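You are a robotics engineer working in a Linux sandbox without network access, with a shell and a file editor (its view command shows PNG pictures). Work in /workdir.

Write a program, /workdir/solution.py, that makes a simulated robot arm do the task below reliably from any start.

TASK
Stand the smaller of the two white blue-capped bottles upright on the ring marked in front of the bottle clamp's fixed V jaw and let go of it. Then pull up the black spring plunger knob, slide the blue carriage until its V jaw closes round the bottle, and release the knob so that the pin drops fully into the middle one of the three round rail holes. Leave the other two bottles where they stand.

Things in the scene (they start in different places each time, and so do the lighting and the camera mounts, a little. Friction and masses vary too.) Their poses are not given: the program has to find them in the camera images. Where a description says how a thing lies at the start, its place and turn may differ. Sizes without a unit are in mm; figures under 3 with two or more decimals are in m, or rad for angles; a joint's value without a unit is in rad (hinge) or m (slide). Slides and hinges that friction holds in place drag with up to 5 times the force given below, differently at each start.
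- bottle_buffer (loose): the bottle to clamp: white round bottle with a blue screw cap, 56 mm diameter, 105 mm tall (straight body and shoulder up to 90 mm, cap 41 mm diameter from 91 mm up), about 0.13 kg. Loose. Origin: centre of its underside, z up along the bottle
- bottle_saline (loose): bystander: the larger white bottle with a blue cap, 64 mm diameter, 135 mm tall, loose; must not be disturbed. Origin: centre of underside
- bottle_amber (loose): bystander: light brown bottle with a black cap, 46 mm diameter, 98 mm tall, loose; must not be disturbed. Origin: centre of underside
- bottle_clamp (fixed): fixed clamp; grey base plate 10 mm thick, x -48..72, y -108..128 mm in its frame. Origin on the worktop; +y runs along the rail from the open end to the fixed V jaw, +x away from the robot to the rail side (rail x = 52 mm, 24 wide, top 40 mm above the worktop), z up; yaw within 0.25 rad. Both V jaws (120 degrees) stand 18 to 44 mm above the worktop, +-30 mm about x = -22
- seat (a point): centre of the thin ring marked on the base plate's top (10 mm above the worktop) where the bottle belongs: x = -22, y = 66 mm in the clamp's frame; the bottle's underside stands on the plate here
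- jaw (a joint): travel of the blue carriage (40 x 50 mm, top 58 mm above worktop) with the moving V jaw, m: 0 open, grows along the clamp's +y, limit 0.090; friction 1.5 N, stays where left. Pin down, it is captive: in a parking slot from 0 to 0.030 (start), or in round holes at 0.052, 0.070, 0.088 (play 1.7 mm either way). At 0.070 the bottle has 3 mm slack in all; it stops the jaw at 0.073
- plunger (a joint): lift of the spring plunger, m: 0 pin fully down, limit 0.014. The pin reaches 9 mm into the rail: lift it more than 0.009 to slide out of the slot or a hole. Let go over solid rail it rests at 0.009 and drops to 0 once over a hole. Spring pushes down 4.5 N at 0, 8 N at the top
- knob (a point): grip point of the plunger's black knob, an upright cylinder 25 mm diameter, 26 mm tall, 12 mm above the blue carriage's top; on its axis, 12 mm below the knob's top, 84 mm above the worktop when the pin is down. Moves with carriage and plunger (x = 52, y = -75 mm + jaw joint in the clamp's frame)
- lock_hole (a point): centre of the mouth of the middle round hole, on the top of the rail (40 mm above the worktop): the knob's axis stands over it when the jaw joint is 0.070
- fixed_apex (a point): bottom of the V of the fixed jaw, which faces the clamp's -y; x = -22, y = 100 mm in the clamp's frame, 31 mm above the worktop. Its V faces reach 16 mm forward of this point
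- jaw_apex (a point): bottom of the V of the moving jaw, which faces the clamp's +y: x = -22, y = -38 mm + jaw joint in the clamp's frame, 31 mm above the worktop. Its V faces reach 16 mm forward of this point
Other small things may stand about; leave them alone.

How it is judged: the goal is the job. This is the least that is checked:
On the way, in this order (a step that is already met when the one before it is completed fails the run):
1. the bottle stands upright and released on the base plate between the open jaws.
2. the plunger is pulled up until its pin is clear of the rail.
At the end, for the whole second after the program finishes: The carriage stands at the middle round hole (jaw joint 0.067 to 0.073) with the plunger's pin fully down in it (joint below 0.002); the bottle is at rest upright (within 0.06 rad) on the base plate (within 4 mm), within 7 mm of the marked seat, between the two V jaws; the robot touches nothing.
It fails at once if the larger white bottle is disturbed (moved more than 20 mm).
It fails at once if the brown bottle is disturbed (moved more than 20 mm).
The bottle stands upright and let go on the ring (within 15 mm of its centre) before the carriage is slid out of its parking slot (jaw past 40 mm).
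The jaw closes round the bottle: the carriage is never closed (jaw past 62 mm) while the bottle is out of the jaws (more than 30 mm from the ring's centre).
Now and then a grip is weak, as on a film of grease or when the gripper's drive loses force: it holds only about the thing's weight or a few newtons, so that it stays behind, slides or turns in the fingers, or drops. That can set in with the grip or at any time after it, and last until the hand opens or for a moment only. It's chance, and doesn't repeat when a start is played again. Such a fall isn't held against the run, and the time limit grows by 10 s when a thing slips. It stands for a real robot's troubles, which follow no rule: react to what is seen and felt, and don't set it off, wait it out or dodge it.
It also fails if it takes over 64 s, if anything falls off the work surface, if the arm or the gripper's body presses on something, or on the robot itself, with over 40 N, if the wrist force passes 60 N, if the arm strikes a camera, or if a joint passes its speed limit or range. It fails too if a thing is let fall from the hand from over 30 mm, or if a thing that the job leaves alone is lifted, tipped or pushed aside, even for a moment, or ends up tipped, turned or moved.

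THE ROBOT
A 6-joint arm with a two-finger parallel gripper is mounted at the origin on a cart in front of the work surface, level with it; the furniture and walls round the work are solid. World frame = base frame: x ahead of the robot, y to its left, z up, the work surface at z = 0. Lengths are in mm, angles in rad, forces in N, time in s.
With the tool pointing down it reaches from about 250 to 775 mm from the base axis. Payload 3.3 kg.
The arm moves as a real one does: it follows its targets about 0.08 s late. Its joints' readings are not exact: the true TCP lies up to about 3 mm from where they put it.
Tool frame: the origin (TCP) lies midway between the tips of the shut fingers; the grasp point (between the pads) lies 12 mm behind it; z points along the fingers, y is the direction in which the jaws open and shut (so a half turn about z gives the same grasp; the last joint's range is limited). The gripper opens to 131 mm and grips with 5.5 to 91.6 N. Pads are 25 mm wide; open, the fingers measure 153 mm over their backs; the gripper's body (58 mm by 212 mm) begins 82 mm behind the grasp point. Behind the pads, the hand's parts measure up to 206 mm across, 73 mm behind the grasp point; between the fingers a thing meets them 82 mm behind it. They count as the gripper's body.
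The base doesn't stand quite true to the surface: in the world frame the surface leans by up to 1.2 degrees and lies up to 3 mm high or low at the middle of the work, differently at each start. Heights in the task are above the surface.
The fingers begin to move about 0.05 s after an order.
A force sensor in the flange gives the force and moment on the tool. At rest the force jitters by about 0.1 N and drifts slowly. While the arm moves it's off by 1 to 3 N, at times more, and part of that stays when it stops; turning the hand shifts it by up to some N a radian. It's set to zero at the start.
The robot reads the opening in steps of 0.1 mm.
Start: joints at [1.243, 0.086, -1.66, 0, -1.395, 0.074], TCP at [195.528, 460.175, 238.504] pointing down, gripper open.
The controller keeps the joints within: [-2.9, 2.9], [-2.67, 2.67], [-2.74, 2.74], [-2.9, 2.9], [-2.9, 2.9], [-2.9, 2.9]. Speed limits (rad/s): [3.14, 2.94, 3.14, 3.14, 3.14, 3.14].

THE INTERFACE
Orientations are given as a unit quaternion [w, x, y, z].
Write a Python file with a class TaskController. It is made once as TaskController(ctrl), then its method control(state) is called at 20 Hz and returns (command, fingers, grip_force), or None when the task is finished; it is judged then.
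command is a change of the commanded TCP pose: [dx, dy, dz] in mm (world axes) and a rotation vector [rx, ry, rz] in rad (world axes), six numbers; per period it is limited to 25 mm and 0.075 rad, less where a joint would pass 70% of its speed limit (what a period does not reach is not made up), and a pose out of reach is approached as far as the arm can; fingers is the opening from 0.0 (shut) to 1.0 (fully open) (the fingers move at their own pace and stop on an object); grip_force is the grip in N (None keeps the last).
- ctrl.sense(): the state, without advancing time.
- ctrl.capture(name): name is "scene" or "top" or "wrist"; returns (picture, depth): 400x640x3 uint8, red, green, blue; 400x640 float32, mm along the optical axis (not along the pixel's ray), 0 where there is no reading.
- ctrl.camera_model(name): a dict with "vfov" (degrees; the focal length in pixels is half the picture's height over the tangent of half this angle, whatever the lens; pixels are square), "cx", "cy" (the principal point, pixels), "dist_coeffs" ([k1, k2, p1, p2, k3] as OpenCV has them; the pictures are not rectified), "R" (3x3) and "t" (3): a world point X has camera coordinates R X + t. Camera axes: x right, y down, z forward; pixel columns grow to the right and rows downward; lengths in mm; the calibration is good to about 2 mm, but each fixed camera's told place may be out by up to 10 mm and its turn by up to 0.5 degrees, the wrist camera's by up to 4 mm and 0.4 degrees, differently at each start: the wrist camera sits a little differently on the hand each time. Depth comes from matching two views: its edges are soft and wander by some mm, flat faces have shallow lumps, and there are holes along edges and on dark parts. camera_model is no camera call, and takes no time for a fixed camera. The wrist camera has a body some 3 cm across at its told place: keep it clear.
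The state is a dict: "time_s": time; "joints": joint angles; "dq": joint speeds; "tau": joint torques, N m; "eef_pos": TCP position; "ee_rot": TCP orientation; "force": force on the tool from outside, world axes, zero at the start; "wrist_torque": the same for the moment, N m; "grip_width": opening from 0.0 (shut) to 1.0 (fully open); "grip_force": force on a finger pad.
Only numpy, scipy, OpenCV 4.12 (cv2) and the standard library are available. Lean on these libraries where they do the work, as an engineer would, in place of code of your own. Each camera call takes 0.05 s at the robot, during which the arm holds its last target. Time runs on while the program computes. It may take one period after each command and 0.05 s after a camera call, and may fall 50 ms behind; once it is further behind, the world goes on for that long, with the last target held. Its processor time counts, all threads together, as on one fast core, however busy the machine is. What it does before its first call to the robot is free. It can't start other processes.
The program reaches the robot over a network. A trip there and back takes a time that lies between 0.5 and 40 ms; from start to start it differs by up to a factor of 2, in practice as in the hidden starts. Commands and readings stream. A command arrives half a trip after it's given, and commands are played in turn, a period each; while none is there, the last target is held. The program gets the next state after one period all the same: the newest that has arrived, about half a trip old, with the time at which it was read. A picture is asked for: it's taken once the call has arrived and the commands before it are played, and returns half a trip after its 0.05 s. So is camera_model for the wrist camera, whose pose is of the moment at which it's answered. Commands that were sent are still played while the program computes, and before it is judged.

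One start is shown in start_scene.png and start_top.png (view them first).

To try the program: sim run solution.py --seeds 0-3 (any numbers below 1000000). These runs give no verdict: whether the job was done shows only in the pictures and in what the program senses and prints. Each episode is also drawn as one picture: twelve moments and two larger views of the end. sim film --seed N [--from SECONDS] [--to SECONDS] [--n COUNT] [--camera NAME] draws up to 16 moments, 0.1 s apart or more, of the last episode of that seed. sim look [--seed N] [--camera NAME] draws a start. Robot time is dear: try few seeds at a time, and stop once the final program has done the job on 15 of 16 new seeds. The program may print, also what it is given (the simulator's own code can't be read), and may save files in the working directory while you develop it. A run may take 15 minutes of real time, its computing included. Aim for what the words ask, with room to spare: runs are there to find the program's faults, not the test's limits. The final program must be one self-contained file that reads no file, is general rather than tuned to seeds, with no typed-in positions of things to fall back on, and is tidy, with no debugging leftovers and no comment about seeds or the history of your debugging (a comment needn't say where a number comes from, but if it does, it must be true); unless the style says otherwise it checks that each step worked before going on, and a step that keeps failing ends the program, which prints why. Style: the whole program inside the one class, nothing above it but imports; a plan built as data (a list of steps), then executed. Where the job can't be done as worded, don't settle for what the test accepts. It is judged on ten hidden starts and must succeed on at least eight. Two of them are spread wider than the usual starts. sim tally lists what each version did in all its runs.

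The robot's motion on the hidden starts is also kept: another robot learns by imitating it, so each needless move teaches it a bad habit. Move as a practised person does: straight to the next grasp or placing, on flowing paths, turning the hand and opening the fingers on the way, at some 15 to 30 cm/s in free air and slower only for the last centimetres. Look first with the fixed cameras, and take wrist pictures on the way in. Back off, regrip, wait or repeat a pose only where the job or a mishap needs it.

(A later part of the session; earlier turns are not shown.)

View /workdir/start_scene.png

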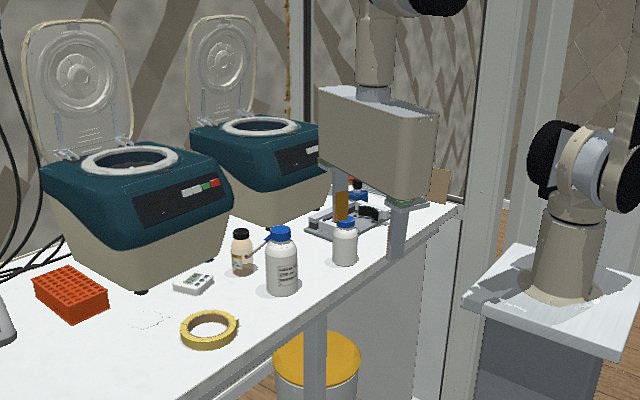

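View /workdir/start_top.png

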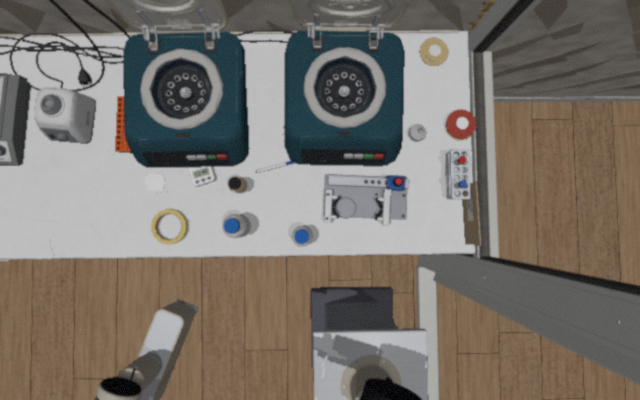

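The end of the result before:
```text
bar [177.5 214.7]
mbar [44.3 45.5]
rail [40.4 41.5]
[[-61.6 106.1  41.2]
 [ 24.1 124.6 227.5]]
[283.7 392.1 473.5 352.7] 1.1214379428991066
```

```bash
cd /workdir; cat > e2.py <<'E'
from ed import *
import ed
s=ed.s
a=s.index("    # Robot\n"); b=s.index("    # ------------------------------------------------------------------ cameras")
ed.s=s[:a]+'''    # Robot
    PERIOD = 0.05
    LAG = 3.3                                   # periods from a command to its effect in the state
    MAX_OPENING = 131.0
    FAST, BRISK = 280.0, 150.0                  # mm/s
    ACCELERATION = 800.0                        # mm/s^2
    POSE_SCALE = np.array([1, 1, 1, 200, 200])  # a radian of turn counts as 200 mm of path
    SHOULDER_HEIGHT, UPPER_ARM, FOREARM, WRIST_TO_TCP = 284.0, 392.0, 474.0, 353.0
    MAX_FAILURES = 5                            # of any one step

    # Bottle
    BOTTLE_HEIGHT, BOTTLE_RADIUS = 105.0, 28.0
    CAP_RADIUS, CAP_HEIGHT = 20.5, 14.0
    BOTTLE_PROFILE = ([70, 78, 86, 90, 91], [28, 25.5, 20, 19, 20.5])  # heights, radii
    BOTTLE_GRIP_HEIGHT = 55.0
    BOTTLE_FORCE = 16.0     # ample for its weight, yet it slides in the pads before a bump gets hard

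    # Clamp, in its own frame
    SEAT = np.array([-22.0, 66.0, 10.0])
    LOCK_HOLE = np.array([52.0, -5.0, 40.0])
    PARKED_KNOB = np.array([52.0, -75.0, 96.7])  # the red disc on the knob, at jaw 0 with the pin down
    LOCK_TRAVEL = 70.0
    RING_RADIUS, HOLE_RADIUS, HOLE_PITCH = 29.5, 6.2, 18.0
    KNOB_WIDTH, KNOB_DISC_RADIUS, KNOB_GRIP_DEPTH = 25.0, 9.0, 22.0
    PIN_DEPTH, PLUNGER_LIFT = 9.0, 11.7
    KNOB_FORCE = 20.0
    HOLE_SEARCH = (0.0, 2.2, -2.2, 4.0, -4.0)    # where to aim after the pin has missed the hole n times

    def __init__(self, ctrl):
        self.ctrl = ctrl
        self.history = deque(maxlen=4)
        self.ring_seen = False
        self.hole_misses = 0
        self.program = self.execute(self.build_plan())

    def control(self, state):
        self.record(state)
        return next(self.program, None)

    # ------------------------------------------------------------------ plan

    def build_plan(self):
        """The steps of the job, then those that mend mishaps. An action may name the next step itself."""
        Step = namedtuple("Step", "name action next on_failure")
        return [
            Step("survey", self.survey, "grasp bottle", "survey"),
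            Step("grasp bottle", self.grasp_bottle, "carry bottle", "let go of bottle"),
            Step("carry bottle", self.carry_bottle, "set bottle down", "let go of bottle"),
            Step("set bottle down", self.set_bottle_down, "leave bottle", "let go of bottle"),
            Step("leave bottle", self.leave_bottle, "grasp knob", "find bottle"),
            Step("grasp knob", self.grasp_knob, "pull plunger", "let go of knob"),
            Step("pull plunger", self.pull_plunger, "slide carriage", "let go of knob"),
            Step("slide carriage", self.slide_carriage, "seat pin", "let go of knob"),
            Step("seat pin", self.seat_pin, "withdraw", "let go of knob"),
            Step("withdraw", self.withdraw, None, "let go of knob"),

            Step("let go of bottle", self.let_go_of_bottle, "find bottle", "let go of bottle"),
            Step("find bottle", self.find_bottle, "grasp bottle", "find bottle"),
            Step("regrip bottle", self.regrip_bottle, "carry bottle", "let go of bottle"),
            Step("stand bottle up", self.stand_bottle_up, "find bottle", "let go of bottle"),
            Step("let go of knob", self.let_go_of_knob, "grasp knob", "let go of knob"),
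        ]

    def execute(self, plan):
        self.start_up()
        steps = {step.name: step for step in plan}
        failures = Counter()
        step = plan[0]
        while step:
            try:
                step = steps.get((yield from step.action()) or step.next)
            except self.Mishap as mishap:
                print(f"{self.state['time_s']:.1f} s, {step.name}: {mishap}")
                failures[step.name] += 1
                if failures[step.name] == self.MAX_FAILURES:
                    print(f"Giving up: '{step.name}' keeps failing ({mishap})")
                    return
                step = steps[step.on_failure]
        print(f"Done after {self.state['time_s']:.1f} s: jaw {self.travel:.1f} mm, plunger {self.lift:.1f} mm")

    def require(self, condition, complaint):
        if not condition:
            raise self.Mishap(complaint)

    def start_up(self):
        position, self.sent_rotation = self.measured_pose(self.state)
        self.pose = np.r_[position, self.yaw_of(self.sent_rotation), 0.0]
        self.start_pose = self.pose.copy()
        self.velocity = np.zeros(5)
        self.sent = deque([position] * 6, maxlen=6)
        self.trim, self.trim_pause = np.zeros(3), 0
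        self.trim_along("xyz")
        self.lean = Rotation.identity()
        self.opening, self.grip_force = self.MAX_OPENING, self.BOTTLE_FORCE
        self.cameras = {name: self.camera(name) for name in ("wrist", "top")}
        wrist, to_tool = self.cameras["wrist"], self.sent_rotation.inv()
        self.wrist_mount = self.frame(to_tool.apply(wrist.position - position), to_tool * wrist.rotation)

    # ------------------------------------------------------------------ the job

    def survey(self):
        """Finds the worktop, the bottle, the clamp and the obstacles with the top camera."""
        view = self.look("top")
        self.worktop, self.lean = view.worktop, view.worktop.rotation
        self.find_small_bottle(view)
        self.find_clamp(view)
        self.map_obstacles(view)
        self.choose_knob_attitude()
        self.first_approach = True
        yield from self.hold(1)

    def grasp_bottle(self):
        """Swoops down round the bottle, correcting the aim by a picture taken on the way."""
        self.choose_bottle_grasp()
        self.opening = self.grasp.opening
        goal = self.grasping_pose()
        look_height = self.bottle[2] + self.BOTTLE_HEIGHT + 75
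        route = self.route_over(goal, look_height + 30) + [(goal, self.FAST, 0)]
        yield from self.glide(route, until=lambda: self.pose[2] < look_height
                              and np.linalg.norm(self.pose[:2] - goal[:2]) < 20)
        expected = self.above(self.bottle, self.BOTTLE_HEIGHT)
        cap = self.locate_cap(self.look("wrist"), expected)
        self.require(cap is not None, "the bottle is not where it was seen")
        self.bottle = self.above(cap, -self.BOTTLE_HEIGHT)
        if self.first_approach:     # the difference is the top camera's error, shared by all that it saw
            self.map_shift = cap - expected
            self.clamp.origin = self.clamp.origin + self.map_shift
            self.first_approach = False
        goal = self.grasping_pose()
        over = self.raised(goal, self.BOTTLE_HEIGHT + 25 - self.grasp.height)
        yield from self.glide([(over, self.FAST, 25), (goal, self.BRISK, 0)])
        yield from self.grip_bottle(self.grasp.width, self.bottle)

    def carry_bottle(self):
        """Carries the bottle to just above the jaws, sighting the ring on the way."""
        self.trim_along("xyz")
        route = self.choose_carry_route()
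        cruise = route[-2][0]
        yield from self.glide(route, watch=self.check_bottle_held,
                              until=lambda: np.linalg.norm(self.pose[:2] - cruise[:2]) < 65
                              and self.pose[2] > cruise[2] - 25 and abs(self.pose[3] - cruise[3]) < 0.2)
        view = self.look("wrist")
        self.measure_bottle_in_hand(view)
        self.require(self.locate_clamp(view, with_ring=not self.ring_seen) or self.ring_seen,
                     "neither the ring nor the rail holes are in sight")
        over = self.placing_pose([0, -3, 60])
        over = self.raised(over, max(cruise[2] - over[2], 0))
        yield from self.glide([(over, self.FAST, 25), (self.placing_pose([0, -3, 46]), self.FAST, 0)],
                              watch=self.check_bottle_held, end_speed=100)

    def set_bottle_down(self):
        """Lowers the bottle on a slight slant that keeps it off the fixed jaw, and lets go."""
        view = self.look("wrist")
        self.measure_bottle_in_hand(view)
        self.locate_clamp(view, with_ring=False)
        yield from self.lower_to_touch([(self.placing_pose([0, -2.5, 30]), 110, 5),
                                        (self.placing_pose([0, -1.2, 14]), 110, 0),
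                                        (self.placing_pose([0, -0.8, 6]), 45, 0),
                                        (self.placing_pose([0, -0.8, -6]), 18, 0)], self.check_bottle_held)
        self.require(self.pose[2] - self.placing_pose([0, 0, 0])[2] < 22, "the bottle landed on the jaw")
        yield from self.open_to(self.held_width + 22)

    def leave_bottle(self):
        """Draws the hand off the bottle; one picture checks the bottle and sights the knob."""
        top = self.SEAT + [0, 0, self.BOTTLE_HEIGHT]
        height = self.clamp_point(top)[2]
        if self.pose[2] < height + 12:
            yield from self.glide([(self.raised(self.pose, height + 40 - self.pose[2]), self.FAST, 0)],
                                  end_speed=self.BRISK, until=lambda: self.pose[2] > height + 12)
        view = self.look("wrist")
        self.locate_clamp(view, with_ring=False)
        cap = self.locate_cap(view, self.clamp_point(top))
        self.require(cap is not None and self.is_seated(cap), "the bottle does not stand on the ring")
        self.locate_knob(view, self.knob_top())

    def grasp_knob(self):
        self.opening = self.KNOB_WIDTH + 22
        self.trim_along("xyz")
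        goal = np.r_[self.above(self.knob_top(), -self.KNOB_GRIP_DEPTH),
                     self.yaw_of(self.clamp.rotation) + self.knob_turn, self.knob_tilt]
        route = [(goal, 110, 0)]
        if np.linalg.norm(goal[:2] - self.pose[:2]) > 10:
            over = self.raised(goal, max(self.pose[2] - goal[2], 50))
            route = [(over, self.FAST, 35), (self.raised(goal, 20), self.BRISK, 0)] + route
        yield from self.glide(route)
        yield from self.close_on(self.KNOB_WIDTH, self.KNOB_FORCE)

    def pull_plunger(self):
        """Lifts the knob, and sees that it came along and how far it is from the middle hole."""
        self.pose[:3], self.trim = self.state["eef_pos"], self.sent[-1] - self.state["eef_pos"]
        self.trim_along("z")
        self.free_force = self.state["force"].copy()
        start_height, start_lift = self.pose[2], self.lift
        yield from self.glide([(self.raised(self.pose, self.PLUNGER_LIFT - self.lift), 60, 0)])
        yield from self.hold(2)
        view = self.look("wrist")
        if self.travel < 40:
            self.locate_clamp(view, with_ring=False)
        self.require(self.locate_knob(view, self.knob_top()), "the knob is not in sight")
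        self.require(view.hand_position[2] - start_height - (self.lift - start_lift) < 2.5
                     and self.lift > self.PIN_DEPTH - 1.5, "the knob slipped in the fingers")
        self.knob_offset = view.hand_position - self.knob_top()

    def slide_carriage(self):
        def holding_pose(travel):
            knob = self.clamp_point(self.PARKED_KNOB + [0, travel, self.PLUNGER_LIFT])
            return np.r_[knob + self.knob_offset, self.pose[3:]]

        def watch():
            loads = [state["force"] - self.free_force for state in self.history][-2:]
            trouble = ("the carriage is blocked" if abs(loads[-1] @ along) > 17 else
                       "the knob slipped in the fingers" if min(load[2] for load in loads) > pull + 4.5 else
                       "the plunger is jammed" if np.linalg.norm(loads[-1]) > 35 else None)
            if trouble:
                self.stop_here()
                raise self.Mishap(trouble)

        along = self.clamp.rotation.apply([0, 1, 0])
        pull = max(self.state["force"][2] - self.free_force[2], -8.5)
        goal = holding_pose(self.LOCK_TRAVEL + self.HOLE_SEARCH[self.hole_misses % len(self.HOLE_SEARCH)])
        self.trim_along("z", along)
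        yield from self.glide([(holding_pose(self.travel), 55, 2), (goal, 55, 0)], watch=watch)
        for _ in range(12):
            yield from self.hold(1)
            watch()
            if abs((self.state["eef_pos"] - goal[:3]) @ along) < 0.7:
                break

    def seat_pin(self):
        """Lets the knob down until the pin is well into the hole, and lets go."""
        height = self.state["eef_pos"][2]
        landed = yield from self.glide([(self.raised(self.pose, 2 - self.PLUNGER_LIFT), 25, 0)],
                                       until=lambda: self.state["force"][2] - self.free_force[2] > 2)
        if landed:
            self.stop_here()
            if height - self.pose[2] < 5.5:
                self.hole_misses += 1
                raise self.Mishap("the pin landed on the rail")
        yield from self.open_to(self.KNOB_WIDTH + 22)

    def withdraw(self):
        self.trim_along("xyz")
        knob = self.above(self.pose[:3], self.KNOB_GRIP_DEPTH)
        yield from self.glide([(self.raised(self.pose, 55), self.BRISK, 0)])
        self.require(self.locate_knob(self.look("wrist"), knob), "the knob is not in sight")
        if not self.is_locked():
            self.hole_misses += 1
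            raise self.Mishap("the pin is not down in the middle hole")

    # ------------------------------------------------------------------ mending mishaps

    def let_go_of_bottle(self):
        """Stops; if the bottle is still in the fingers, puts it down on the nearest free spot."""
        yield from self.brake()
        if self.opening > 0:
            return
        if self.width() > 25:
            try:
                self.measure_bottle_in_hand(self.look("wrist"), height_range=60)
                margin = 12
            except self.Mishap:
                margin = 45
            if self.height_of(self.bottle_base(self.pose)) > 3:
                yield from self.put_bottle_down(self.pose[3:], margin)
        yield from self.open_to(2 * self.BOTTLE_RADIUS + 22)

    def find_bottle(self):
        """Looks for the bottle from here, then from higher up, and picks the step that fits how it stands."""
        yield from self.brake()
        self.trim_along("xyz")
        view = self.look("wrist")
        cap = self.find_standing_cap(view)
        if cap is None:
            view = yield from self.look_down_on(self.pose[:3])
            if self.find_stray_cap(view) is None:
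                yield from self.glide([(self.raised(self.start_pose, 30), self.FAST, 0)])
                stray = self.find_stray_cap(self.look("top"))
                self.require(stray is not None, "the bottle is nowhere to be seen")
                view = yield from self.look_down_on(stray + self.map_shift)
            cap = self.find_standing_cap(view)
        if cap is None:
            self.fit_fallen_bottle(view)
            return "stand bottle up"
        self.bottle = self.above(cap, -self.BOTTLE_HEIGHT)
        in_hand = np.linalg.norm(self.bottle[:2] - self.pose[:2]) < 9 and abs(self.pose[4]) < 0.01
        if in_hand and self.ring_seen and self.is_seated(cap):
            return "leave bottle"
        if in_hand and self.choose_bottle_grasp(only_yaw=self.pose[3]):
            return "regrip bottle"

    def regrip_bottle(self):
        """Grasps the bottle that stands right under the open hand."""
        yield from self.open_to(self.grasp.opening)
        yield from self.glide([(self.grasping_pose(), self.BRISK, 0)])
        yield from self.grip_bottle(self.grasp.width, self.bottle)

    def stand_bottle_up(self):
        """Takes the fallen bottle with the hand leant one way, and sets it down with it leant the other."""
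        pick, attitude = self.choose_righting()
        self.opening = 2 * self.BOTTLE_RADIUS + 20
        route = self.route_over(pick, pick[2] + 130, self.BRISK)
        yield from self.glide(route + [(self.raised(pick, 30), self.BRISK, 0), (pick, 80, 0)])
        yield from self.grip_bottle(2 * self.BOTTLE_RADIUS, self.bottle)
        self.trim_along("xyz")
        lifted = self.raised(pick, self.righting_lift)
        yield from self.glide([(lifted, self.BRISK, 10), (np.r_[lifted[:3], attitude], self.BRISK, 0)],
                              watch=self.check_bottle_held)
        yield from self.put_bottle_down(attitude, 12)
        yield from self.open_to(2 * self.BOTTLE_RADIUS + 22)
        yield from self.glide([(self.raised(self.pose, 120), self.BRISK, 0)])

    def let_go_of_knob(self):
        """Opens the fingers and sees where the carriage and the plunger have come to rest."""
        yield from self.open_to(self.KNOB_WIDTH + 22)
        yield from self.hold(2)
        knob = self.in_clamp(self.state["eef_pos"])
        knob[2] = self.PARKED_KNOB[2] + self.PIN_DEPTH / 2
        self.require(self.locate_knob(self.look("wrist"), self.clamp_point(knob)), "the knob is not in sight")
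        if self.is_locked():
            return "withdraw"

    # ------------------------------------------------------------------ parts of steps

    def grip_bottle(self, width, base):
        yield from self.close_on(width, self.BOTTLE_FORCE)
        position, rotation = self.measured_pose(self.state)
        self.bottle_in_hand = rotation.inv().apply(base - position) * [1, 0, 1]

    def lower_to_touch(self, route, watch):
        self.trim_along("xy")
        rest = np.median([state["force"][2] for state in self.history])
        touched = yield from self.glide(route, watch=watch, until=lambda: self.state["force"][2] - rest > 4.5)
        self.stop_here()
        return touched

    def put_bottle_down(self, attitude, margin):
        """Stands the held bottle on a free spot, feeling for the surface over the last `margin` mm."""
        goal = self.choose_free_spot(attitude)
        drop = self.pose[2] - goal[2]
        route = [(self.raised(goal, -6), 25, 0)]
        if drop > margin:
            route.insert(0, (self.raised(goal, margin), 120, 0))
        if np.linalg.norm(goal[:2] - self.pose[:2]) > 5:
            route.insert(0, (self.raised(goal, max(drop, 0)), self.BRISK, 10))
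        yield from self.lower_to_touch(route, lambda: self.require(self.width() > 25, "the bottle fell"))

    def look_down_on(self, point):
        """Takes a wrist picture from high above a point, with the hand upright."""
        view_point = np.r_[point[:2] - 40 * np.array([np.cos(self.pose[3]), np.sin(self.pose[3])]),
                           self.clamp.origin[2] + 265, self.pose[3], 0.0]
        route = [(view_point, self.FAST if abs(self.pose[4]) < 0.01 else self.BRISK, 0)]
        if self.pose[2] < view_point[2] - 60:
            route.insert(0, (self.raised(self.pose, view_point[2] - 40 - self.pose[2]), self.FAST, 30))
        yield from self.glide(route)
        yield from self.hold(2)
        return self.look("wrist")

    def check_bottle_held(self):
        self.require(abs(self.width() - self.held_width) < 2.0, "the bottle slipped")
        self.require(self.state["grip_force"] > 0.3 * self.grip_force, "the grip has gone weak")

    def is_seated(self, cap):
        error = self.in_clamp(cap) - self.SEAT - [0, 0, self.BOTTLE_HEIGHT]
        return np.linalg.norm(error[:2]) < 6 and abs(error[2]) < 4

    def is_locked(self):
        return abs(self.travel - self.LOCK_TRAVEL) < 6 and self.lift < 2.5

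    # ------------------------------------------------------------------ geometry

    @staticmethod
    def frame(origin, rotation):
        return SimpleNamespace(origin=np.asarray(origin, float), rotation=rotation)

    @staticmethod
    def yaw_of(rotation):
        axis = rotation.apply([1, 0, 0])
        return np.arctan2(axis[1], axis[0])

    def above(self, point, height):
        return point + self.lean.apply([0, 0, height])

    def raised(self, pose, height):
        return np.r_[self.above(pose[:3], height), pose[3:]]

    def clamp_point(self, point):
        return self.clamp.origin + self.clamp.rotation.apply(point)

    def in_clamp(self, point):
        return self.clamp.rotation.inv().apply(point - self.clamp.origin)

    def knob_top(self):
        return self.clamp_point(self.PARKED_KNOB + [0, self.travel, self.lift])

    def attitude(self, yaw, tilt):
        return self.lean * Rotation.from_euler("ZYX", np.stack([yaw, -tilt, np.full_like(yaw, np.pi)], -1))

    def bottle_base(self, pose):
        return pose[:3] + self.attitude(*pose[3:]).apply(self.bottle_in_hand)

    def grasping_pose(self):
        return np.r_[self.above(self.bottle, self.grasp.height), self.grasp.yaw, 0.0]

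    def placing_pose(self, offset):
        """The hand pose that holds the bottle's underside at an offset (clamp axes) from the seat."""
        hand = self.attitude(self.place_yaw, 0.0)
        return np.r_[self.clamp_point(self.SEAT + offset) - hand.apply(self.bottle_in_hand), self.place_yaw, 0.0]

    # ------------------------------------------------------------------ motion

    def record(self, state):
        self.state = state
        if not self.history or state["time_s"] > self.history[-1]["time_s"]:
            self.history.append(state)

    @staticmethod
    def measured_pose(state):
        return np.array(state["eef_pos"], float), Rotation.from_quat(np.roll(state["ee_rot"], -1))

    def width(self):
        return self.state["grip_width"] * self.MAX_OPENING

    def command(self, pose):
        """The command that takes the arm's target to a pose."""
        self.update_trim()
        self.velocity = (pose - self.pose) / self.PERIOD
        self.pose = pose.copy()
        self.sent.append(pose[:3] + self.trim)
        turn = (self.attitude(pose[3], pose[4]) * self.sent_rotation.inv()).as_rotvec()
        turn *= 0.07 / max(np.linalg.norm(turn), 0.07)
        self.sent_rotation = Rotation.from_rotvec(turn) * self.sent_rotation
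        return np.r_[self.sent[-1] - self.sent[-2], turn], self.opening / self.MAX_OPENING, self.grip_force

    def trim_along(self, axes, direction=np.zeros(3)):
        """Names the directions in which the hand is free to move, so that the trim may act."""
        self.trim_axes = np.diag([float(axis in axes) for axis in "xyz"]) + np.outer(direction, direction)

    def update_trim(self):
        """Makes up for the few mm by which friction and load keep the arm off its target.

        Along a fast path the error is mostly lag, so there the trim fades instead.
        """
        if self.trim_pause:
            self.trim_pause -= 1
            return
        whole, part = int(self.LAG), self.LAG % 1
        step = self.sent[-whole] - self.sent[-whole - 1]
        change = self.trim_axes @ (self.sent[-whole] - part * step - self.state["eef_pos"] - self.trim)
        if np.linalg.norm(step) > 65 * self.PERIOD:
            change -= step * ((change + self.trim) @ step) / (step @ step)
        self.trim = (self.trim + 0.3 * change).clip(-5, 5)

    def stop_here(self):
        """Takes the target back to where the hand is, which relieves a contact."""
        self.pose[:3] = self.state["eef_pos"]
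        self.velocity[:], self.trim[:] = 0, 0
        self.trim_along("")

    def brake(self):
        """Comes to rest, and takes stock of commands that the arm may have cut short."""
        while np.linalg.norm(self.velocity * self.POSE_SCALE) > 40:
            yield self.command(self.pose + 0.4 * self.velocity * self.PERIOD)
        yield from self.hold(4)
        position, rotation = self.measured_pose(self.state)
        if np.linalg.norm(position - self.sent[-1]) > 10 or (rotation * self.sent_rotation.inv()).magnitude() > 0.04:
            self.sent.extend([position] * self.sent.maxlen)
            self.sent_rotation = rotation
            self.stop_here()

    def hold(self, periods):
        for _ in range(periods):
            yield self.command(self.pose)

'''+s[s.index("    def rounded_path"):s.index("    def close_on")]+'''    def close_on(self, width, force):
        self.opening, self.grip_force = 0.0, force
        self.trim_along("")
        for _ in range(30):
            before = self.width()
            yield from self.hold(1)
            if self.width() < width + 5 and (abs(self.width() - before) < 0.25
                                             or self.state["grip_force"] > 0.9 * force):
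                break
        self.held_width = self.width()
        self.require(abs(self.held_width - width) < 4, f"the fingers stopped at {self.held_width:.0f} mm")

    def open_to(self, opening):
        self.opening = opening
        for _ in range(25):
            yield from self.hold(1)
            if self.width() > opening - 10:
                self.trim_along("xyz")
                return
        raise self.Mishap("the fingers do not open")

    # ------------------------------------------------------------------ clearance

    def map_obstacles(self, view):
        """Maps the worktop's extent and the heights of all but the arm and the small bottle (3 mm cells)."""
        points = view.points[view.valid & (view.points[..., 2] > -12)]
        hand = self.state["eef_pos"][:2]
        along = (points[:, :2] @ hand / (hand @ hand)).clip(0, 1)
        arm = (np.linalg.norm(points[:, :2] - along[:, None] * hand, axis=1) < 140) & (points[:, 2] > 160)
        points = points[~arm & (np.abs(points[:, :2]).max(axis=1) < 895)]
        surface = np.zeros((600, 600), np.uint8)
        surface[self.map_cells(points)] = 1
        surface = cv2.morphologyEx(surface, cv2.MORPH_CLOSE, np.ones((11, 11), np.uint8))
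        self.edge_distance = 3 * cv2.distanceTransform(surface, cv2.DIST_L2, 3)
        bottle = self.to_worktop(view, self.bottle)[:2]
        points = points[(points[:, 2] > 6) & (np.linalg.norm(points[:, :2] - bottle, axis=1) > self.BOTTLE_RADIUS + 9)]
        heights = np.zeros((600, 600), np.float32)
        np.maximum.at(heights, self.map_cells(points), points[:, 2])
        heights = cv2.morphologyEx(heights, cv2.MORPH_CLOSE, np.ones((3, 3), np.uint8))
        self.obstacles = np.dstack([    # layer n is grown sideways by n cells
            cv2.dilate(heights, cv2.getStructuringElement(cv2.MORPH_ELLIPSE, (2 * n + 1, 2 * n + 1)))
            for n in range(12)])
        self.map_shift = np.zeros(3)

    @staticmethod
    def map_cells(points):
        cells = np.rint(points[..., :2] / 3 + 300).astype(int).clip(0, 599)
        return cells[..., 0], cells[..., 1]

    def on_map(self, points):
        return (points - self.map_shift - self.worktop.origin) @ self.worktop.rotation.as_matrix()

    def height_of(self, point):
        return self.on_map(point)[2]

    def hand_outline(self, opening=None):
        """Points on the hand's body, the wrist, the camera and (given an opening) the fingers; tool frame."""
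        def box(xs, ys, zs):
            return np.stack(np.meshgrid(xs, ys, zs), -1).reshape(-1, 3)

        parts = [box([-29, 0, 29], np.linspace(-106, 106, 13), [-85]),
                 box([-29, 29], np.linspace(-106, 106, 5), [-130, -190]),
                 box([-45, 45], [-45, 45], [-250]), box([-65, 65], [-80, 0, 80], [-self.WRIST_TO_TCP]),
                 self.wrist_mount.origin + box([-16, 16], [-16, 16], [-16, 16])]
        if opening:
            parts.append(box([-12.5, 12.5], np.outer([-1, 1], [opening / 2, opening / 2 + 12]).ravel(), [0, -40]))
        return np.vstack(parts)

    def reachable(self, poses):
        """Whether the arm can take each pose well within its joint ranges and away from the straight wrist."""
        turns = self.attitude(poses[:, 3], poses[:, 4]).as_matrix()
        reach = poses[:, :3] - self.WRIST_TO_TCP * turns[..., 2] - [0, 0, self.SHOULDER_HEIGHT]
        length = np.linalg.norm(reach, axis=1, keepdims=True)
        side = np.cross([0, 0, 1], reach)
        side /= np.linalg.norm(side, axis=1, keepdims=True)
        cosine = ((self.FOREARM ** 2 + length ** 2 - self.UPPER_ARM ** 2) / (2 * self.FOREARM * length)).clip(-1, 1)
        forearm = (cosine * reach + np.sqrt(1 - cosine ** 2) * np.cross(side, reach)) / length
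        hinge = np.cross(forearm, turns[..., 2])
        bend = np.linalg.norm(hinge, axis=1)
        return ((length[:, 0] > 260) & (length[:, 0] < 845) & (bend > 0.45)
                & ((hinge * side).sum(axis=1) > -0.3 * bend) & ((hinge * turns[..., 1]).sum(axis=1) < 0.88 * bend))

    def clearance(self, poses, outline):
        """The least gap (up to 30 mm) between an outline and the obstacles at each pose; 0 if out of reach."""
        turns = self.attitude(poses[:, 3], poses[:, 4]).as_matrix()
        points = self.on_map(outline @ turns.transpose(0, 2, 1) + poses[:, None, :3])
        headroom = points[..., 2:].astype(np.float32) - self.obstacles[self.map_cells(points)]
        gaps = np.maximum(headroom, np.arange(0, 36, 3, dtype=np.float32)).min(axis=(1, 2))
        return gaps.clip(max=30) * self.reachable(poses)

    @staticmethod
    def poses_at(position, yaws, tilts=0.0):
        return np.c_[np.tile(position, (len(yaws), 1)), yaws, np.broadcast_to(tilts, len(yaws))]

    def sweep(self, route):
        """Poses along a route from the present pose."""
        return self.rounded_path(self.pose, route)[0][::5] / self.POSE_SCALE

    def route_over(self, goal, height, speed=FAST):
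        """The lowest free route, at `height` or more, to a point straight above the goal."""
        outline = self.hand_outline(self.opening)
        for extra in range(0, 160, 20):
            over = self.raised(goal, height + extra - goal[2])
            route = [(over, speed, 70)]
            if self.pose[2] < over[2] - 20:
                route.insert(0, (self.raised(self.pose, over[2] - self.pose[2]), speed, 30))
            poses = self.sweep(route + [(goal, speed, 0)])
            if self.clearance(poses[poses[:, 2] > over[2] - 40], outline).min() >= 20:
                return route
        raise self.Mishap("there is no free way to the bottle")

    def choose_knob_attitude(self):
        """Fingers along the rail, turned or leant back only as far as the surroundings need."""
        turns, tilts = (grid.ravel() for grid in np.meshgrid(np.linspace(-0.3, 0.3, 7), np.linspace(0, 0.4, 6)))
        yaws = self.yaw_of(self.clamp.rotation) + turns
        ends = [self.clamp_point(self.PARKED_KNOB + [0, travel, -self.KNOB_GRIP_DEPTH])
                for travel in (self.travel, self.LOCK_TRAVEL)]
        gaps = np.min([self.clearance(self.poses_at(end, yaws, tilts), self.hand_outline()) for end in ends], axis=0)
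        best = np.argmax(gaps.clip(max=18) - 12 * np.abs(turns) - 8 * tilts)
        self.knob_turn, self.knob_tilt = turns[best], tilts[best]

    def choose_bottle_grasp(self, only_yaw=None):
        """The grasp with room round it and the least turning; by the cap only if the body is hemmed in."""
        final_yaw = self.yaw_of(self.clamp.rotation) + self.knob_turn
        yaws = final_yaw + np.arange(-1.6, 2.01, 0.1) if only_yaw is None else np.array([only_yaw])
        turning = np.abs(yaws - self.pose[3]) + 1.5 * np.abs(yaws - final_yaw)
        options = []
        for height, radius, spare, penalty in ((self.BOTTLE_GRIP_HEIGHT, self.BOTTLE_RADIUS, 26, 0),
                                               (self.BOTTLE_GRIP_HEIGHT + 4, self.BOTTLE_RADIUS, 18, 3),
                                               (self.BOTTLE_HEIGHT - 12, self.CAP_RADIUS, 24, 10)):
            opening = 2 * radius + spare
            gaps = self.clearance(self.poses_at(self.above(self.bottle, height), yaws), self.hand_outline(opening))
            scores = gaps.clip(max=15) - 1.5 * turning - penalty
            i = np.argmax(scores)
            options.append(SimpleNamespace(score=scores[i], gap=gaps[i], yaw=yaws[i], height=height,
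                                           width=2 * radius, opening=opening))
        self.grasp = max(options, key=lambda option: option.score)
        self.require(self.grasp.gap >= 3 or only_yaw is not None, "there is no room to grasp the bottle")
        return self.grasp.gap >= 6

    def choose_carry_route(self):
        """The shortest free route to the seat, over or round what stands in between, and over the worktop."""
        turns = np.arange(-1.2, 1.21, 0.1)
        yaws = self.yaw_of(self.clamp.rotation) + self.knob_turn + turns
        seat = self.clamp_point(self.SEAT + [0, 0, self.bottle_in_hand[2]])
        gaps = self.clearance(self.poses_at(seat, yaws), self.hand_outline())
        self.place_yaw = yaws[np.argmax(gaps.clip(max=12) - 5 * np.abs(turns))]
        goal = self.placing_pose([0, 0, 0])
        angles = np.linspace(0, 2 * np.pi, 12, endpoint=False)
        rim = self.BOTTLE_RADIUS * np.c_[np.cos(angles), np.sin(angles), 0 * angles]
        outline = np.vstack([self.hand_outline(self.width()), self.bottle_in_hand + rim, self.bottle_in_hand])
        chord = goal[:2] - self.pose[:2]
        span = np.linalg.norm(chord)
        sideways = np.array([-chord[1], chord[0], 0, 0, 0]) / span
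        height = self.height_of(self.bottle_base(self.pose))
        options = sorted(product(range(70, 220, 15), (0, 35, -35, 70, -70, 105, -105), (0.5, 0.3, 0.7)),
                         key=lambda option: 2.5 * option[0] + np.hypot(span, 2 * option[1]))
        for lift, bow, share in options:
            if bow == 0 and share != 0.5 or abs(bow) > 0.45 * span:
                continue
            start, end = self.raised(self.pose, max(lift - height, 10)), self.raised(goal, lift - self.SEAT[2])
            middle = start + share * (end - start) + bow * sideways
            middle[3] = start[3] + min(1.6 * share, 1) * (end[3] - start[3])
            route = [(start, self.FAST, 35), (middle, self.FAST, 100), (end, self.FAST, 25), (goal, self.FAST, 0)]
            poses = self.sweep(route)
            away = np.minimum(*(np.linalg.norm(poses[:, :2] - tip[:2], axis=1) for tip in (start, end)))
            if bow and (self.edge_distance[self.map_cells(self.on_map(poses[:, :3]))] < np.minimum(away, 40)).any():
                continue
            if (self.clearance(poses, outline) >= np.minimum(away - 4, 18)).all():
                return route
        raise self.Mishap("there is no free way to the clamp")

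    def choose_free_spot(self, attitude):
        """The nearest hand pose that stands the held bottle on bare worktop or between the open jaws."""
        base = self.bottle_base(self.pose)
        spots = self.on_map(base) * [1, 1, 0] + np.mgrid[-120:121:12, -120:121:12, 0:1].reshape(3, -1).T
        cells = self.map_cells(spots)
        spots = spots[(self.obstacles[cells][:, -1] == 0) & (self.edge_distance[cells] > 40)]
        spots = np.vstack([self.worktop.rotation.apply(spots) + self.worktop.origin + self.map_shift,
                           self.clamp_point(self.SEAT + [0, -15, 0])])
        poses = np.c_[spots - self.attitude(*attitude).apply(self.bottle_in_hand), np.tile(attitude, (len(spots), 1))]
        distances = np.linalg.norm(spots[:, :2] - base[:2], axis=1)
        angles = np.linspace(0, 2 * np.pi, 8, endpoint=False)
        rim = self.attitude(*attitude).inv().apply(self.BOTTLE_RADIUS * np.c_[np.cos(angles), np.sin(angles), 0 * angles])
        hand = self.hand_outline(2 * self.BOTTLE_RADIUS + 22)
        free = np.flatnonzero(self.clearance(poses, hand) >= 6)
        for i in free[np.argsort(distances[free])][:60]:
            level = np.linspace(self.pose, np.r_[poses[i, :2], self.pose[2], attitude], 8)
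            if distances[i] < 5 or self.clearance(level, np.vstack([hand, self.bottle_in_hand + rim])).min() >= 3:
                return poses[i]
        return self.raised(self.pose, -self.height_of(base))

    def choose_righting(self):
        """The pose in which to grasp the fallen bottle, and the attitude in which it then stands upright."""
        axis = self.lean.inv().apply(self.bottle_axis)
        heading, swing = np.arctan2(axis[1], axis[0]), np.arccos(axis[2])
        grip = self.bottle + 45 * self.bottle_axis
        outline = self.hand_outline(2 * self.BOTTLE_RADIUS + 20)
        turns = np.arange(-3.0, 3.01, 0.2)
        options = []
        for side, share in product((1, -1), (0.65, 0.5, 0.35, 0.2)):    # the cap lies on the camera's side, or not
            yaw = (heading + (side < 0) * np.pi - self.pose[3] + np.pi) % (2 * np.pi) - np.pi + self.pose[3]
            tilt, upright = -side * share * swing, side * (1 - share) * swing
            pick = np.r_[grip + self.attitude(yaw, tilt).apply([0, 0, 8]), yaw, tilt]
            gap = self.clearance(np.linspace(pick, self.raised(pick, 130), 4), outline).min()
            standing = np.r_[pick[:2], self.clamp.origin[2] + 45]
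            gaps = self.clearance(self.poses_at(standing, yaw + turns, upright), outline)
            scores = 3 * min(gap, 9) + gaps.clip(max=12) - 2 * np.abs(turns) - 12 * abs(share - 0.5)
            options += [(score, pick, np.array([yaw + turn, upright]))
                        for score, turn in zip(scores, turns) if gap >= 3]
        held = np.vstack([outline, 65 * np.vstack([np.eye(3), -np.eye(3)])])
        for _, pick, attitude in sorted(options, key=lambda option: -option[0])[:40]:
            for self.righting_lift in (90, 140, 190):
                lifted = self.raised(pick, self.righting_lift)
                if (self.reachable(np.linspace(np.r_[lifted[:3], self.pose[3:]], lifted, 10)).all()
                        and self.clearance(np.linspace(lifted, np.r_[lifted[:3], attitude], 14), held).min() >= 12):
                    return pick, attitude
        raise self.Mishap("there is no room to stand the fallen bottle up")

'''+s[b:]
rep("from collections import deque\n","from collections import Counter, deque, namedtuple\nfrom itertools import product\n")
rep("self.just_looked = 3","self.trim_pause = 3")
rep("self.wrist_mount[0]","self.wrist_mount.origin")
rep("self.wrist_mount[1]","self.wrist_mount.rotation")
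fn('find_standing_bottle','''
    def find_small_bottle(self, view):
        """Finds the bottle whose blue cap has the small bottle's size and height."""
        self.bottle, best_error = None, 16.0
        for points in self.blobs(view, self.colour_mask(view, "blue"), 50):
            height = np.percentile(points[:, 2], 65)
            top = points[np.abs(points[:, 2] - height) < 8, :2]
            radius = np.sqrt(2 * top.var(axis=0).sum())
            error = abs(height - self.BOTTLE_HEIGHT)
            if error < best_error and abs(radius - self.CAP_RADIUS) < 6:
                self.bottle, best_error = self.to_world(view, np.r_[top.mean(axis=0), 0]), error
        self.require(self.bottle is not None, "the small bottle is not in sight")

    def unmapped(self, view, points, shift):
        """Which of a view's points stand proud of all that was mapped at the start."""
        mapped = self.obstacles[self.map_cells(self.on_map(self.to_world(view, points) + shift))][:, 2]
        return (points[:, 2] > mapped + 8) & (points[:, 2] < 200)

    def find_stray_cap(self, view):
        """The middle of the largest blue patch that is not a mapped thing, or None."""
        on_wrist = view.camera is self.cameras["wrist"]
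        least = 250 if on_wrist else 20
        patches = [points for points in self.blobs(view, self.colour_mask(view, "blue"), least)
                   if self.unmapped(view, points, 0 if on_wrist else self.map_shift).mean() > 0.6]
        return self.to_world(view, np.median(max(patches, key=len), axis=0)) if patches else None

    def find_standing_cap(self, view):
        stray = self.find_stray_cap(view)
        if stray is not None and self.height_of(stray) > self.BOTTLE_HEIGHT - 10:
            return self.locate_cap(view, stray)

    def fit_fallen_bottle(self, view):
        """Fits the bottle's shape to the unmapped points round its cap."""
        cap = self.find_stray_cap(view)
        self.require(cap is not None, "the fallen bottle is not in sight")
        cap = self.to_worktop(view, cap)
        points = view.points[::3, ::3][view.valid[::3, ::3]]
        points = points[np.linalg.norm(points - cap, axis=1) < self.BOTTLE_HEIGHT]
        points = points[self.unmapped(view, points, 0)]
        self.require(len(points) > 100, "too little of the fallen bottle is in sight")

        def axis(fit):
            return np.array([np.cos(fit[3]) * np.cos(fit[4]), np.sin(fit[3]) * np.cos(fit[4]), np.sin(fit[4])])

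        def misfit(fit):
            along = (points - fit[:3]) @ axis(fit)
            radial = np.linalg.norm(points - fit[:3] - np.outer(along, axis(fit)), axis=1)
            cap_error = (cap - fit[:3]) @ axis(fit) - (self.BOTTLE_HEIGHT - self.CAP_HEIGHT / 2)
            return np.r_[radial - np.interp(along, *self.BOTTLE_PROFILE), np.full(len(points) // 10, cap_error)]

        centre = np.median(points, axis=0) - [0, 0, 0.8 * self.BOTTLE_RADIUS]
        towards = cap - [0, 0, 0.8 * self.CAP_RADIUS] - centre
        guess = np.r_[centre - 50 * towards / np.linalg.norm(towards), np.arctan2(towards[1], towards[0]),
                      np.arctan2(towards[2], np.linalg.norm(towards[:2]))]
        fit = least_squares(misfit, guess, loss="cauchy", f_scale=2, x_scale=[1, 1, 1, 0.02, 0.02], max_nfev=30)
        self.require(np.median(np.abs(fit.fun)) < 2.5, "what lies there is not shaped like the bottle")
        self.bottle, self.bottle_axis = self.to_world(view, fit.x[:3]), view.worktop.rotation.apply(axis(fit.x))

    def measure_bottle_in_hand(self, view, height_range=22):
        """Finds where the held bottle's underside is in the tool frame, as the wrist camera sees it."""
        expected = view.hand_position + view.hand_rotation.apply(self.bottle_in_hand)
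        cap = self.locate_cap(view, self.above(expected, self.BOTTLE_HEIGHT), height_range)
        self.require(cap is not None, "the bottle is not upright in the hand")
        base = cap - self.BOTTLE_HEIGHT * view.worktop.rotation.apply([0, 0, 1])
        self.bottle_in_hand = view.hand_rotation.inv().apply(base - view.hand_position)
''')
rep("""        self.knob = self.to_world(view, np.r_[knob, self.PARKED_KNOB[2]])
""","""        self.travel, self.lift = float(travel), 0.0
        knob = self.to_world(view, np.r_[knob, self.PARKED_KNOB[2]])
""")
rep("self.frame(self.knob - rotation","self.frame(knob - rotation")
fn('locate_cap','''
    def locate_cap(self, view, expected, height_range=22):
        return self.locate_disc(view, "blue", expected, height_range, self.CAP_RADIUS, self.CAP_HEIGHT)
''')
fn('locate_knob','''
    def locate_knob(self, view, expected):
        """Reads the jaw's travel and the plunger's lift off the knob. True if it was found."""
        knob = self.locate_disc(view, "red", expected, 22, self.KNOB_DISC_RADIUS, 0.0)
        if knob is not None:
            _, self.travel, self.lift = self.in_clamp(knob) - self.PARKED_KNOB
        return knob is not None
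''')
rep("expected, reach, depth_reach, radius, skirt)","expected, height_range, radius, skirt)")
rep("< depth_reach","< height_range")
rep("""        best = None
        for outline""","""        best, reach = None, 40.0
        for outline""")
fn('locate_clamp','''
    def locate_clamp(self, view, with_ring):
        """Refines the clamp's pose from the rail holes and, if wanted, the ring. True if either was found."""
        def pin(point, place, rotation):
            self.clamp = self.frame(place - rotation.apply(point), rotation)

        hole = self.to_worktop(view, self.clamp_point(self.LOCK_HOLE))
        yaw = self.yaw_of(view.worktop.rotation.inv() * self.clamp.rotation)
        rotation = view.worktop.rotation * Rotation.from_euler("z", yaw)
        pin(self.LOCK_HOLE, self.to_world(view, np.r_[hole[:2], self.LOCK_HOLE[2]]), rotation)
        ring = self.locate_ring(view) if with_ring else None
        if ring is not None:
            pin(self.SEAT, self.clamp_point(self.SEAT + ring), rotation)
        holes = self.locate_holes(view)
        if holes is None:
            return ring is not None
        if ring is None:
            pin(self.LOCK_HOLE, self.clamp_point(self.LOCK_HOLE + holes), rotation)
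        else:
            arm = self.LOCK_HOLE - self.SEAT
            turn = Rotation.from_euler("z", np.cross(arm, holes)[2] / (arm[:2] @ arm[:2]))
            pin(self.SEAT, self.clamp_point(self.SEAT), rotation * turn)
            self.ring_seen = True
        return True
''')
rep("        self.scores = [score]\n","")
rep("        self.scores.append(score)\n","")
rep("score > 50","score > 100")
rep("score > 10 ","score > 14 ")
save()
E
python3 e2.py; cat > wrap.py <<'E'

import pickle, time, os
_Base = TaskController
class TaskController(_Base):
    def __init__(s, ctrl):
        s.L=[]; s.P=[]; s.tag=None; s.cur=''; s.sc=[]
        super().__init__(ctrl)
    def build_plan(s):
        def w(name,f):
            def g():
                s.cur=name
                return (yield from f())
            return g
        return [p._replace(action=w(p.name,p.action)) for p in super().build_plan()]
    def look(s,name):
        v=super().look(name)
        s.P.append((s.cur,name,s.state['time_s'],{k:x for k,x in vars(v).items() if k!='camera'},dict(vars(s.clamp)) if hasattr(s,'clamp') else None))
        return v
    def best_match(s,sc):
        r=_Base.best_match(sc); s.sc.append((r[0][:2].round(1).tolist(),int(r[1]))); return r
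    def locate_clamp(s,view,with_ring):
        s.sc=[];r=super().locate_clamp(view,with_ring)
        print('  clamp',s.cur[:5],r,s.sc,'yaw %.3f'%s.yaw_of(s.clamp.rotation),'inhand',s.bottle_in_hand.round(1)); return r
    def locate_knob(s,view,e):
        r=super().locate_knob(view,e); print('  knob',s.cur,r,'%.1f %.1f'%(s.travel,s.lift)); return r
    def is_seated(s,cap):
        print('  seat err',(s.in_clamp(cap)-s.SEAT-[0,0,105]).round(1)); return super().is_seated(cap)
    def choose_carry_route(s):
        r=super().choose_carry_route(); print('  route',[x[0][:3].round().tolist() for x in r],'%.2f'%s.place_yaw); return r
    def choose_bottle_grasp(s,**k):
        if s.tag is None: s.tag='%d_%d'%(s.bottle[0],s.bottle[1]); print('  tag',s.tag)
        r=super().choose_bottle_grasp(**k);g=s.grasp; print('  grasp gap %.0f yaw %.2f h %d'%(g.gap,g.yaw,g.height),'knob %.2f %.2f yaw %.3f'%(s.knob_turn,s.knob_tilt,s.yaw_of(s.clamp.rotation)),s.knob_top().round())
        return r
    def control(s,st):
        t=time.process_time()
        try: c=super().control(st)
        except Exception:
            import traceback; print(traceback.format_exc()); c=None
        s.L.append((st,c,s.cur,s.pose.copy(),time.process_time()-t))
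        if c is None:
            D={}
            for st,_,cur,_,_ in s.L: D[cur]=max(D.get(cur,0),int(np.linalg.norm(st['force'])))
            print('  F',{k:v for k,v in D.items() if v>12},'cpu',sorted(int(l[4]*1e3) for l in s.L)[-3:])
            pickle.dump((s.L,s.P,{k:vars(x) for k,x in s.cameras.items()}),open('d/r%s.pkl'%s.tag,'wb'))
        return c
E
echo 'cat solution.py wrap.py $2 > dev.py; sim run dev.py --seeds $1 | grep -v -e "drawn" -e "printed:" | sed "s/peaks (.*limit)://"' > go.sh; sh go.sh 8-15
```

```text
seed 8: ran (12.79 s, 0.32 s of it while the program computed)
   {'wrist_N': 30.35, 'joint_speed': 0.21}
      tag 512_316
      grasp gap 20 yaw -0.07 h 55 knob 0.00 0.00 yaw 0.132 [515. -95. 101.]
      route [[514.0, 319.0, 140.0], [503.0, 155.0, 141.0], [425.0, 9.0, 142.0], [424.0, 9.0, 67.0]] 0.13
      clamp carry True [([-7.3, 1.2], 31), ([-0.3, -0.3], 340)] yaw 0.127 inhand [ 0.2 -0.6 53.1]
      clamp set b True [([2.3, 2.2], 364)] yaw 0.127 inhand [-0.6 -0.7 53. ]
      clamp leave True [([0.3, -0.3], 366)] yaw 0.127 inhand [-0.6 -0.7 53. ]
      seat err [0.1 0.2 0. ]
      knob leave bottle True 25.1 -0.2
      clamp pull  True [([2.3, 1.2], 296)] yaw 0.127 inhand [-0.6 -0.7 53. ]
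      knob pull plunger True 24.6 11.5
      knob withdraw True 69.8 -0.2
    Done after 11.4 s: jaw 69.8 mm, plunger -0.2 mm
      F {'set bottle down': 33, 'slide carriage': 25} cpu [24, 25, 248]
seed 9: ran (15.04 s, 0.32 s of it while the program computed)
   {'wrist_N': 19.96, 'joint_speed': 0.43}
      tag 583_187
    0.3 s, grasp bottle: there is no room to grasp the bottle
      grasp gap 15 yaw -0.07 h 93 knob 0.00 0.24 yaw 0.132 [590. -86.  99.]
      route [[574.0, 181.0, 164.0], [537.0, 100.0, 165.0], [500.0, 19.0, 166.0], [500.0, 19.0, 106.0]] 0.13
      clamp carry True [([-12.8, -2.7], 28), ([0.2, -0.2], 369)] yaw 0.132 inhand [ 0.   1.7 94. ]
      clamp set b True [([1.2, 0.3], 386)] yaw 0.132 inhand [-0.5  1.6 94. ]
      clamp leave True [([-0.2, -0.2], 394)] yaw 0.132 inhand [-0.5  1.6 94. ]
      seat err [0.2 0.2 0.1]
      knob leave bottle True 20.5 0.1
      clamp pull  True [([1.2, 0.5], 326)] yaw 0.132 inhand [-0.5  1.6 94. ]
      knob pull plunger True 19.7 10.9
      knob withdraw True 70.8 -0.4
    Done after 13.6 s: jaw 70.8 mm, plunger -0.4 mm
      F {'set bottle down': 22, 'slide carriage': 21} cpu [24, 28, 247]
seed 10: ran (12.89 s, 0.28 s of it while the program computed)
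   {'wrist_N': 26.6, 'joint_speed': 0.21}
      tag 418_346
      grasp gap 15 yaw -0.18 h 55 knob 0.00 0.00 yaw -0.180 [500. -72.  92.]
      route [[415.0, 342.0, 143.0], [528.0, 269.0, 142.0], [443.0, 62.0, 139.0], [442.0, 63.0, 64.0]] -0.18
      clamp carry True [([-0.7, -2.2], 53), ([-0.7, -0.7], 405)] yaw -0.189 inhand [ 3.  -2.  54.5]
      clamp set b True [([1.2, 2.2], 420)] yaw -0.189 inhand [ 2.  -1.9 54.4]
      clamp leave True [([0.2, 0.0], 419)] yaw -0.189 inhand [ 2.  -1.9 54.4]
      seat err [ 0.4 -0.5  0.1]
      knob leave bottle True 15.4 -0.0
      clamp pull  True [([1.7, 1.2], 317)] yaw -0.189 inhand [ 2.  -1.9 54.4]
      knob pull plunger True 16.3 10.5
      knob withdraw True 70.4 -0.7
    Done after 11.5 s: jaw 70.4 mm, plunger -0.7 mm
      F {'set bottle down': 30} cpu [26, 29, 243]
seed 11: ran (12.85 s, 0.23 s of it while the program computed)
   {'wrist_N': 25.99, 'joint_speed': 0.19}
      tag 474_258
      grasp gap 27 yaw -0.24 h 55 knob 0.00 0.08 yaw -0.244 [ 513. -137.   88.]
      route [[480.0, 254.0, 119.0], [444.0, 130.0, 120.0], [478.0, 5.0, 120.0], [478.0, 4.0, 60.0]] -0.24
      clamp carry True [([-3.3, 3.2], 24), ([-0.3, 1.2], 327)] yaw -0.238 inhand [-1.5  2.  54. ]
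      clamp set b True [([-0.7, 3.3], 398)] yaw -0.238 inhand [-1.7  1.9 54. ]
      clamp leave True [([0.2, -0.3], 398)] yaw -0.238 inhand [-1.7  1.9 54. ]
      seat err [0.1 0.1 0.3]
      knob leave bottle True 4.2 0.1
      clamp pull  True [([1.5, 1.7], 408)] yaw -0.238 inhand [-1.7  1.9 54. ]
      knob pull plunger True 1.7 10.9
      knob withdraw True 69.8 -0.1
    Done after 11.5 s: jaw 69.8 mm, plunger -0.1 mm
      F {'set bottle down': 29} cpu [22, 24, 232]
seed 12: ran (12.36 s, 0.29 s of it while the program computed)
   {'wrist_N': 23.79, 'joint_speed': 0.21}
      tag 435_314
      grasp gap 21 yaw -0.17 h 55 knob 0.00 0.00 yaw -0.172 [493. -51.  97.]
      route [[432.0, 307.0, 126.0], [401.0, 192.0, 127.0], [439.0, 78.0, 128.0], [440.0, 78.0, 68.0]] -0.17
      clamp carry True [([-0.2, 0.3], 63), ([-0.7, -0.3], 419)] yaw -0.179 inhand [ 0.4 -0.2 55. ]
      clamp set b True [([0.8, 0.8], 421)] yaw -0.179 inhand [-0.2 -0.1 55. ]
      clamp leave True [([0.2, 0.2], 422)] yaw -0.179 inhand [-0.2 -0.1 55. ]
      seat err [0.5 0.5 0.2]
      knob leave bottle True 10.8 -0.0
      clamp pull  True [([2.0, 1.2], 381)] yaw -0.179 inhand [-0.2 -0.1 55. ]
      knob pull plunger True 9.5 10.7
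      knob withdraw True 70.1 -0.3
    Done after 11.0 s: jaw 70.1 mm, plunger -0.3 mm
      F {'set bottle down': 28} cpu [21, 25, 241]
seed 13: ran (13.24 s, 0.24 s of it while the program computed)
   {'wrist_N': 23.83, 'joint_speed': 0.22}
      tag 494_332
      grasp gap 15 yaw -0.32 h 55 knob 0.00 0.16 yaw -0.124 [ 557. -140.  102.]
      route [[484.0, 323.0, 129.0], [451.0, 159.0, 127.0], [488.0, -5.0, 126.0], [487.0, -5.0, 66.0]] -0.12
      clamp carry True [([-0.3, 1.2], 55), ([-1.0, -0.8], 399)] yaw -0.137 inhand [ 1.4  3.  54.3]
      clamp set b True [([0.7, 0.7], 410)] yaw -0.137 inhand [ 1.   3.  54.3]
      clamp leave True [([0.3, 0.2], 410)] yaw -0.137 inhand [ 1.   3.  54.3]
      seat err [1.  0.1 0.1]
      knob leave bottle True 3.2 0.0
      clamp pull  True [([1.7, 1.0], 339)] yaw -0.137 inhand [ 1.   3.  54.3]
      knob pull plunger True 1.7 9.9
      knob withdraw True 70.1 -0.3
    Done after 11.9 s: jaw 70.1 mm, plunger -0.3 mm
      F {'set bottle down': 27} cpu [23, 24, 211]
seed 14: ran (13.05 s, 0.24 s of it while the program computed)
   {'wrist_N': 20.99, 'joint_speed': 0.18}
      tag 458_381
      grasp gap 15 yaw 0.49 h 55 knob 0.00 0.08 yaw 0.188 [569. -76.  97.]
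      route [[460.0, 371.0, 181.0], [573.0, 199.0, 183.0], [475.0, 18.0, 184.0], [476.0, 17.0, 64.0]] 0.19
      clamp carry True [([-7.8, 3.8], 30), ([-1.3, -1.3], 383)] yaw 0.170 inhand [ 1.6  0.5 52.2]
      clamp set b True [([1.0, -0.8], 351)] yaw 0.170 inhand [ 1.2  0.6 52.2]
      clamp leave True [([0.2, -0.2], 345)] yaw 0.170 inhand [ 1.2  0.6 52.2]
      seat err [ 1.4 -0.5  0.4]
      knob leave bottle True 18.7 0.2
      clamp pull  True [([1.7, 1.2], 300)] yaw 0.170 inhand [ 1.2  0.6 52.2]
      knob pull plunger True 16.9 12.1
      knob withdraw True 70.0 0.0
    Done after 11.7 s: jaw 70.0 mm, plunger 0.0 mm
      F {'set bottle down': 22, 'slide carriage': 24} cpu [26, 90, 204]
seed 15: ran (13.34 s, 0.21 s of it while the program computed)
   {'wrist_N': 26.07, 'joint_speed': 0.22}
      tag 525_365
      grasp gap 12 yaw -0.03 h 55 knob 0.00 0.00 yaw -0.228 [ 493. -109.   89.]
      route [[528.0, 358.0, 188.0], [489.0, 190.0, 185.0], [449.0, 22.0, 181.0], [449.0, 25.0, 61.0]] -0.23
      clamp carry True [([-6.8, -3.8], 7), ([-8.2, -3.3], 312)] yaw -0.228 inhand [-0.5 -3.4 53.9]
      clamp set b True [([1.8, 3.7], 402)] yaw -0.228 inhand [-0.7 -3.3 53.9]
      clamp leave True [([0.7, -0.8], 408)] yaw -0.228 inhand [-0.7 -3.3 53.9]
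      seat err [-1.4  0.5  0.2]
      knob leave bottle True 16.3 0.0
      clamp pull  True [([1.8, 1.8], 338)] yaw -0.228 inhand [-0.7 -3.3 53.9]
      knob pull plunger True 17.8 10.7
      knob withdraw True 70.5 -0.4
    Done after 12.0 s: jaw 70.5 mm, plunger -0.4 mm
      F {'set bottle down': 29} cpu [24, 65, 229]
8 run
```

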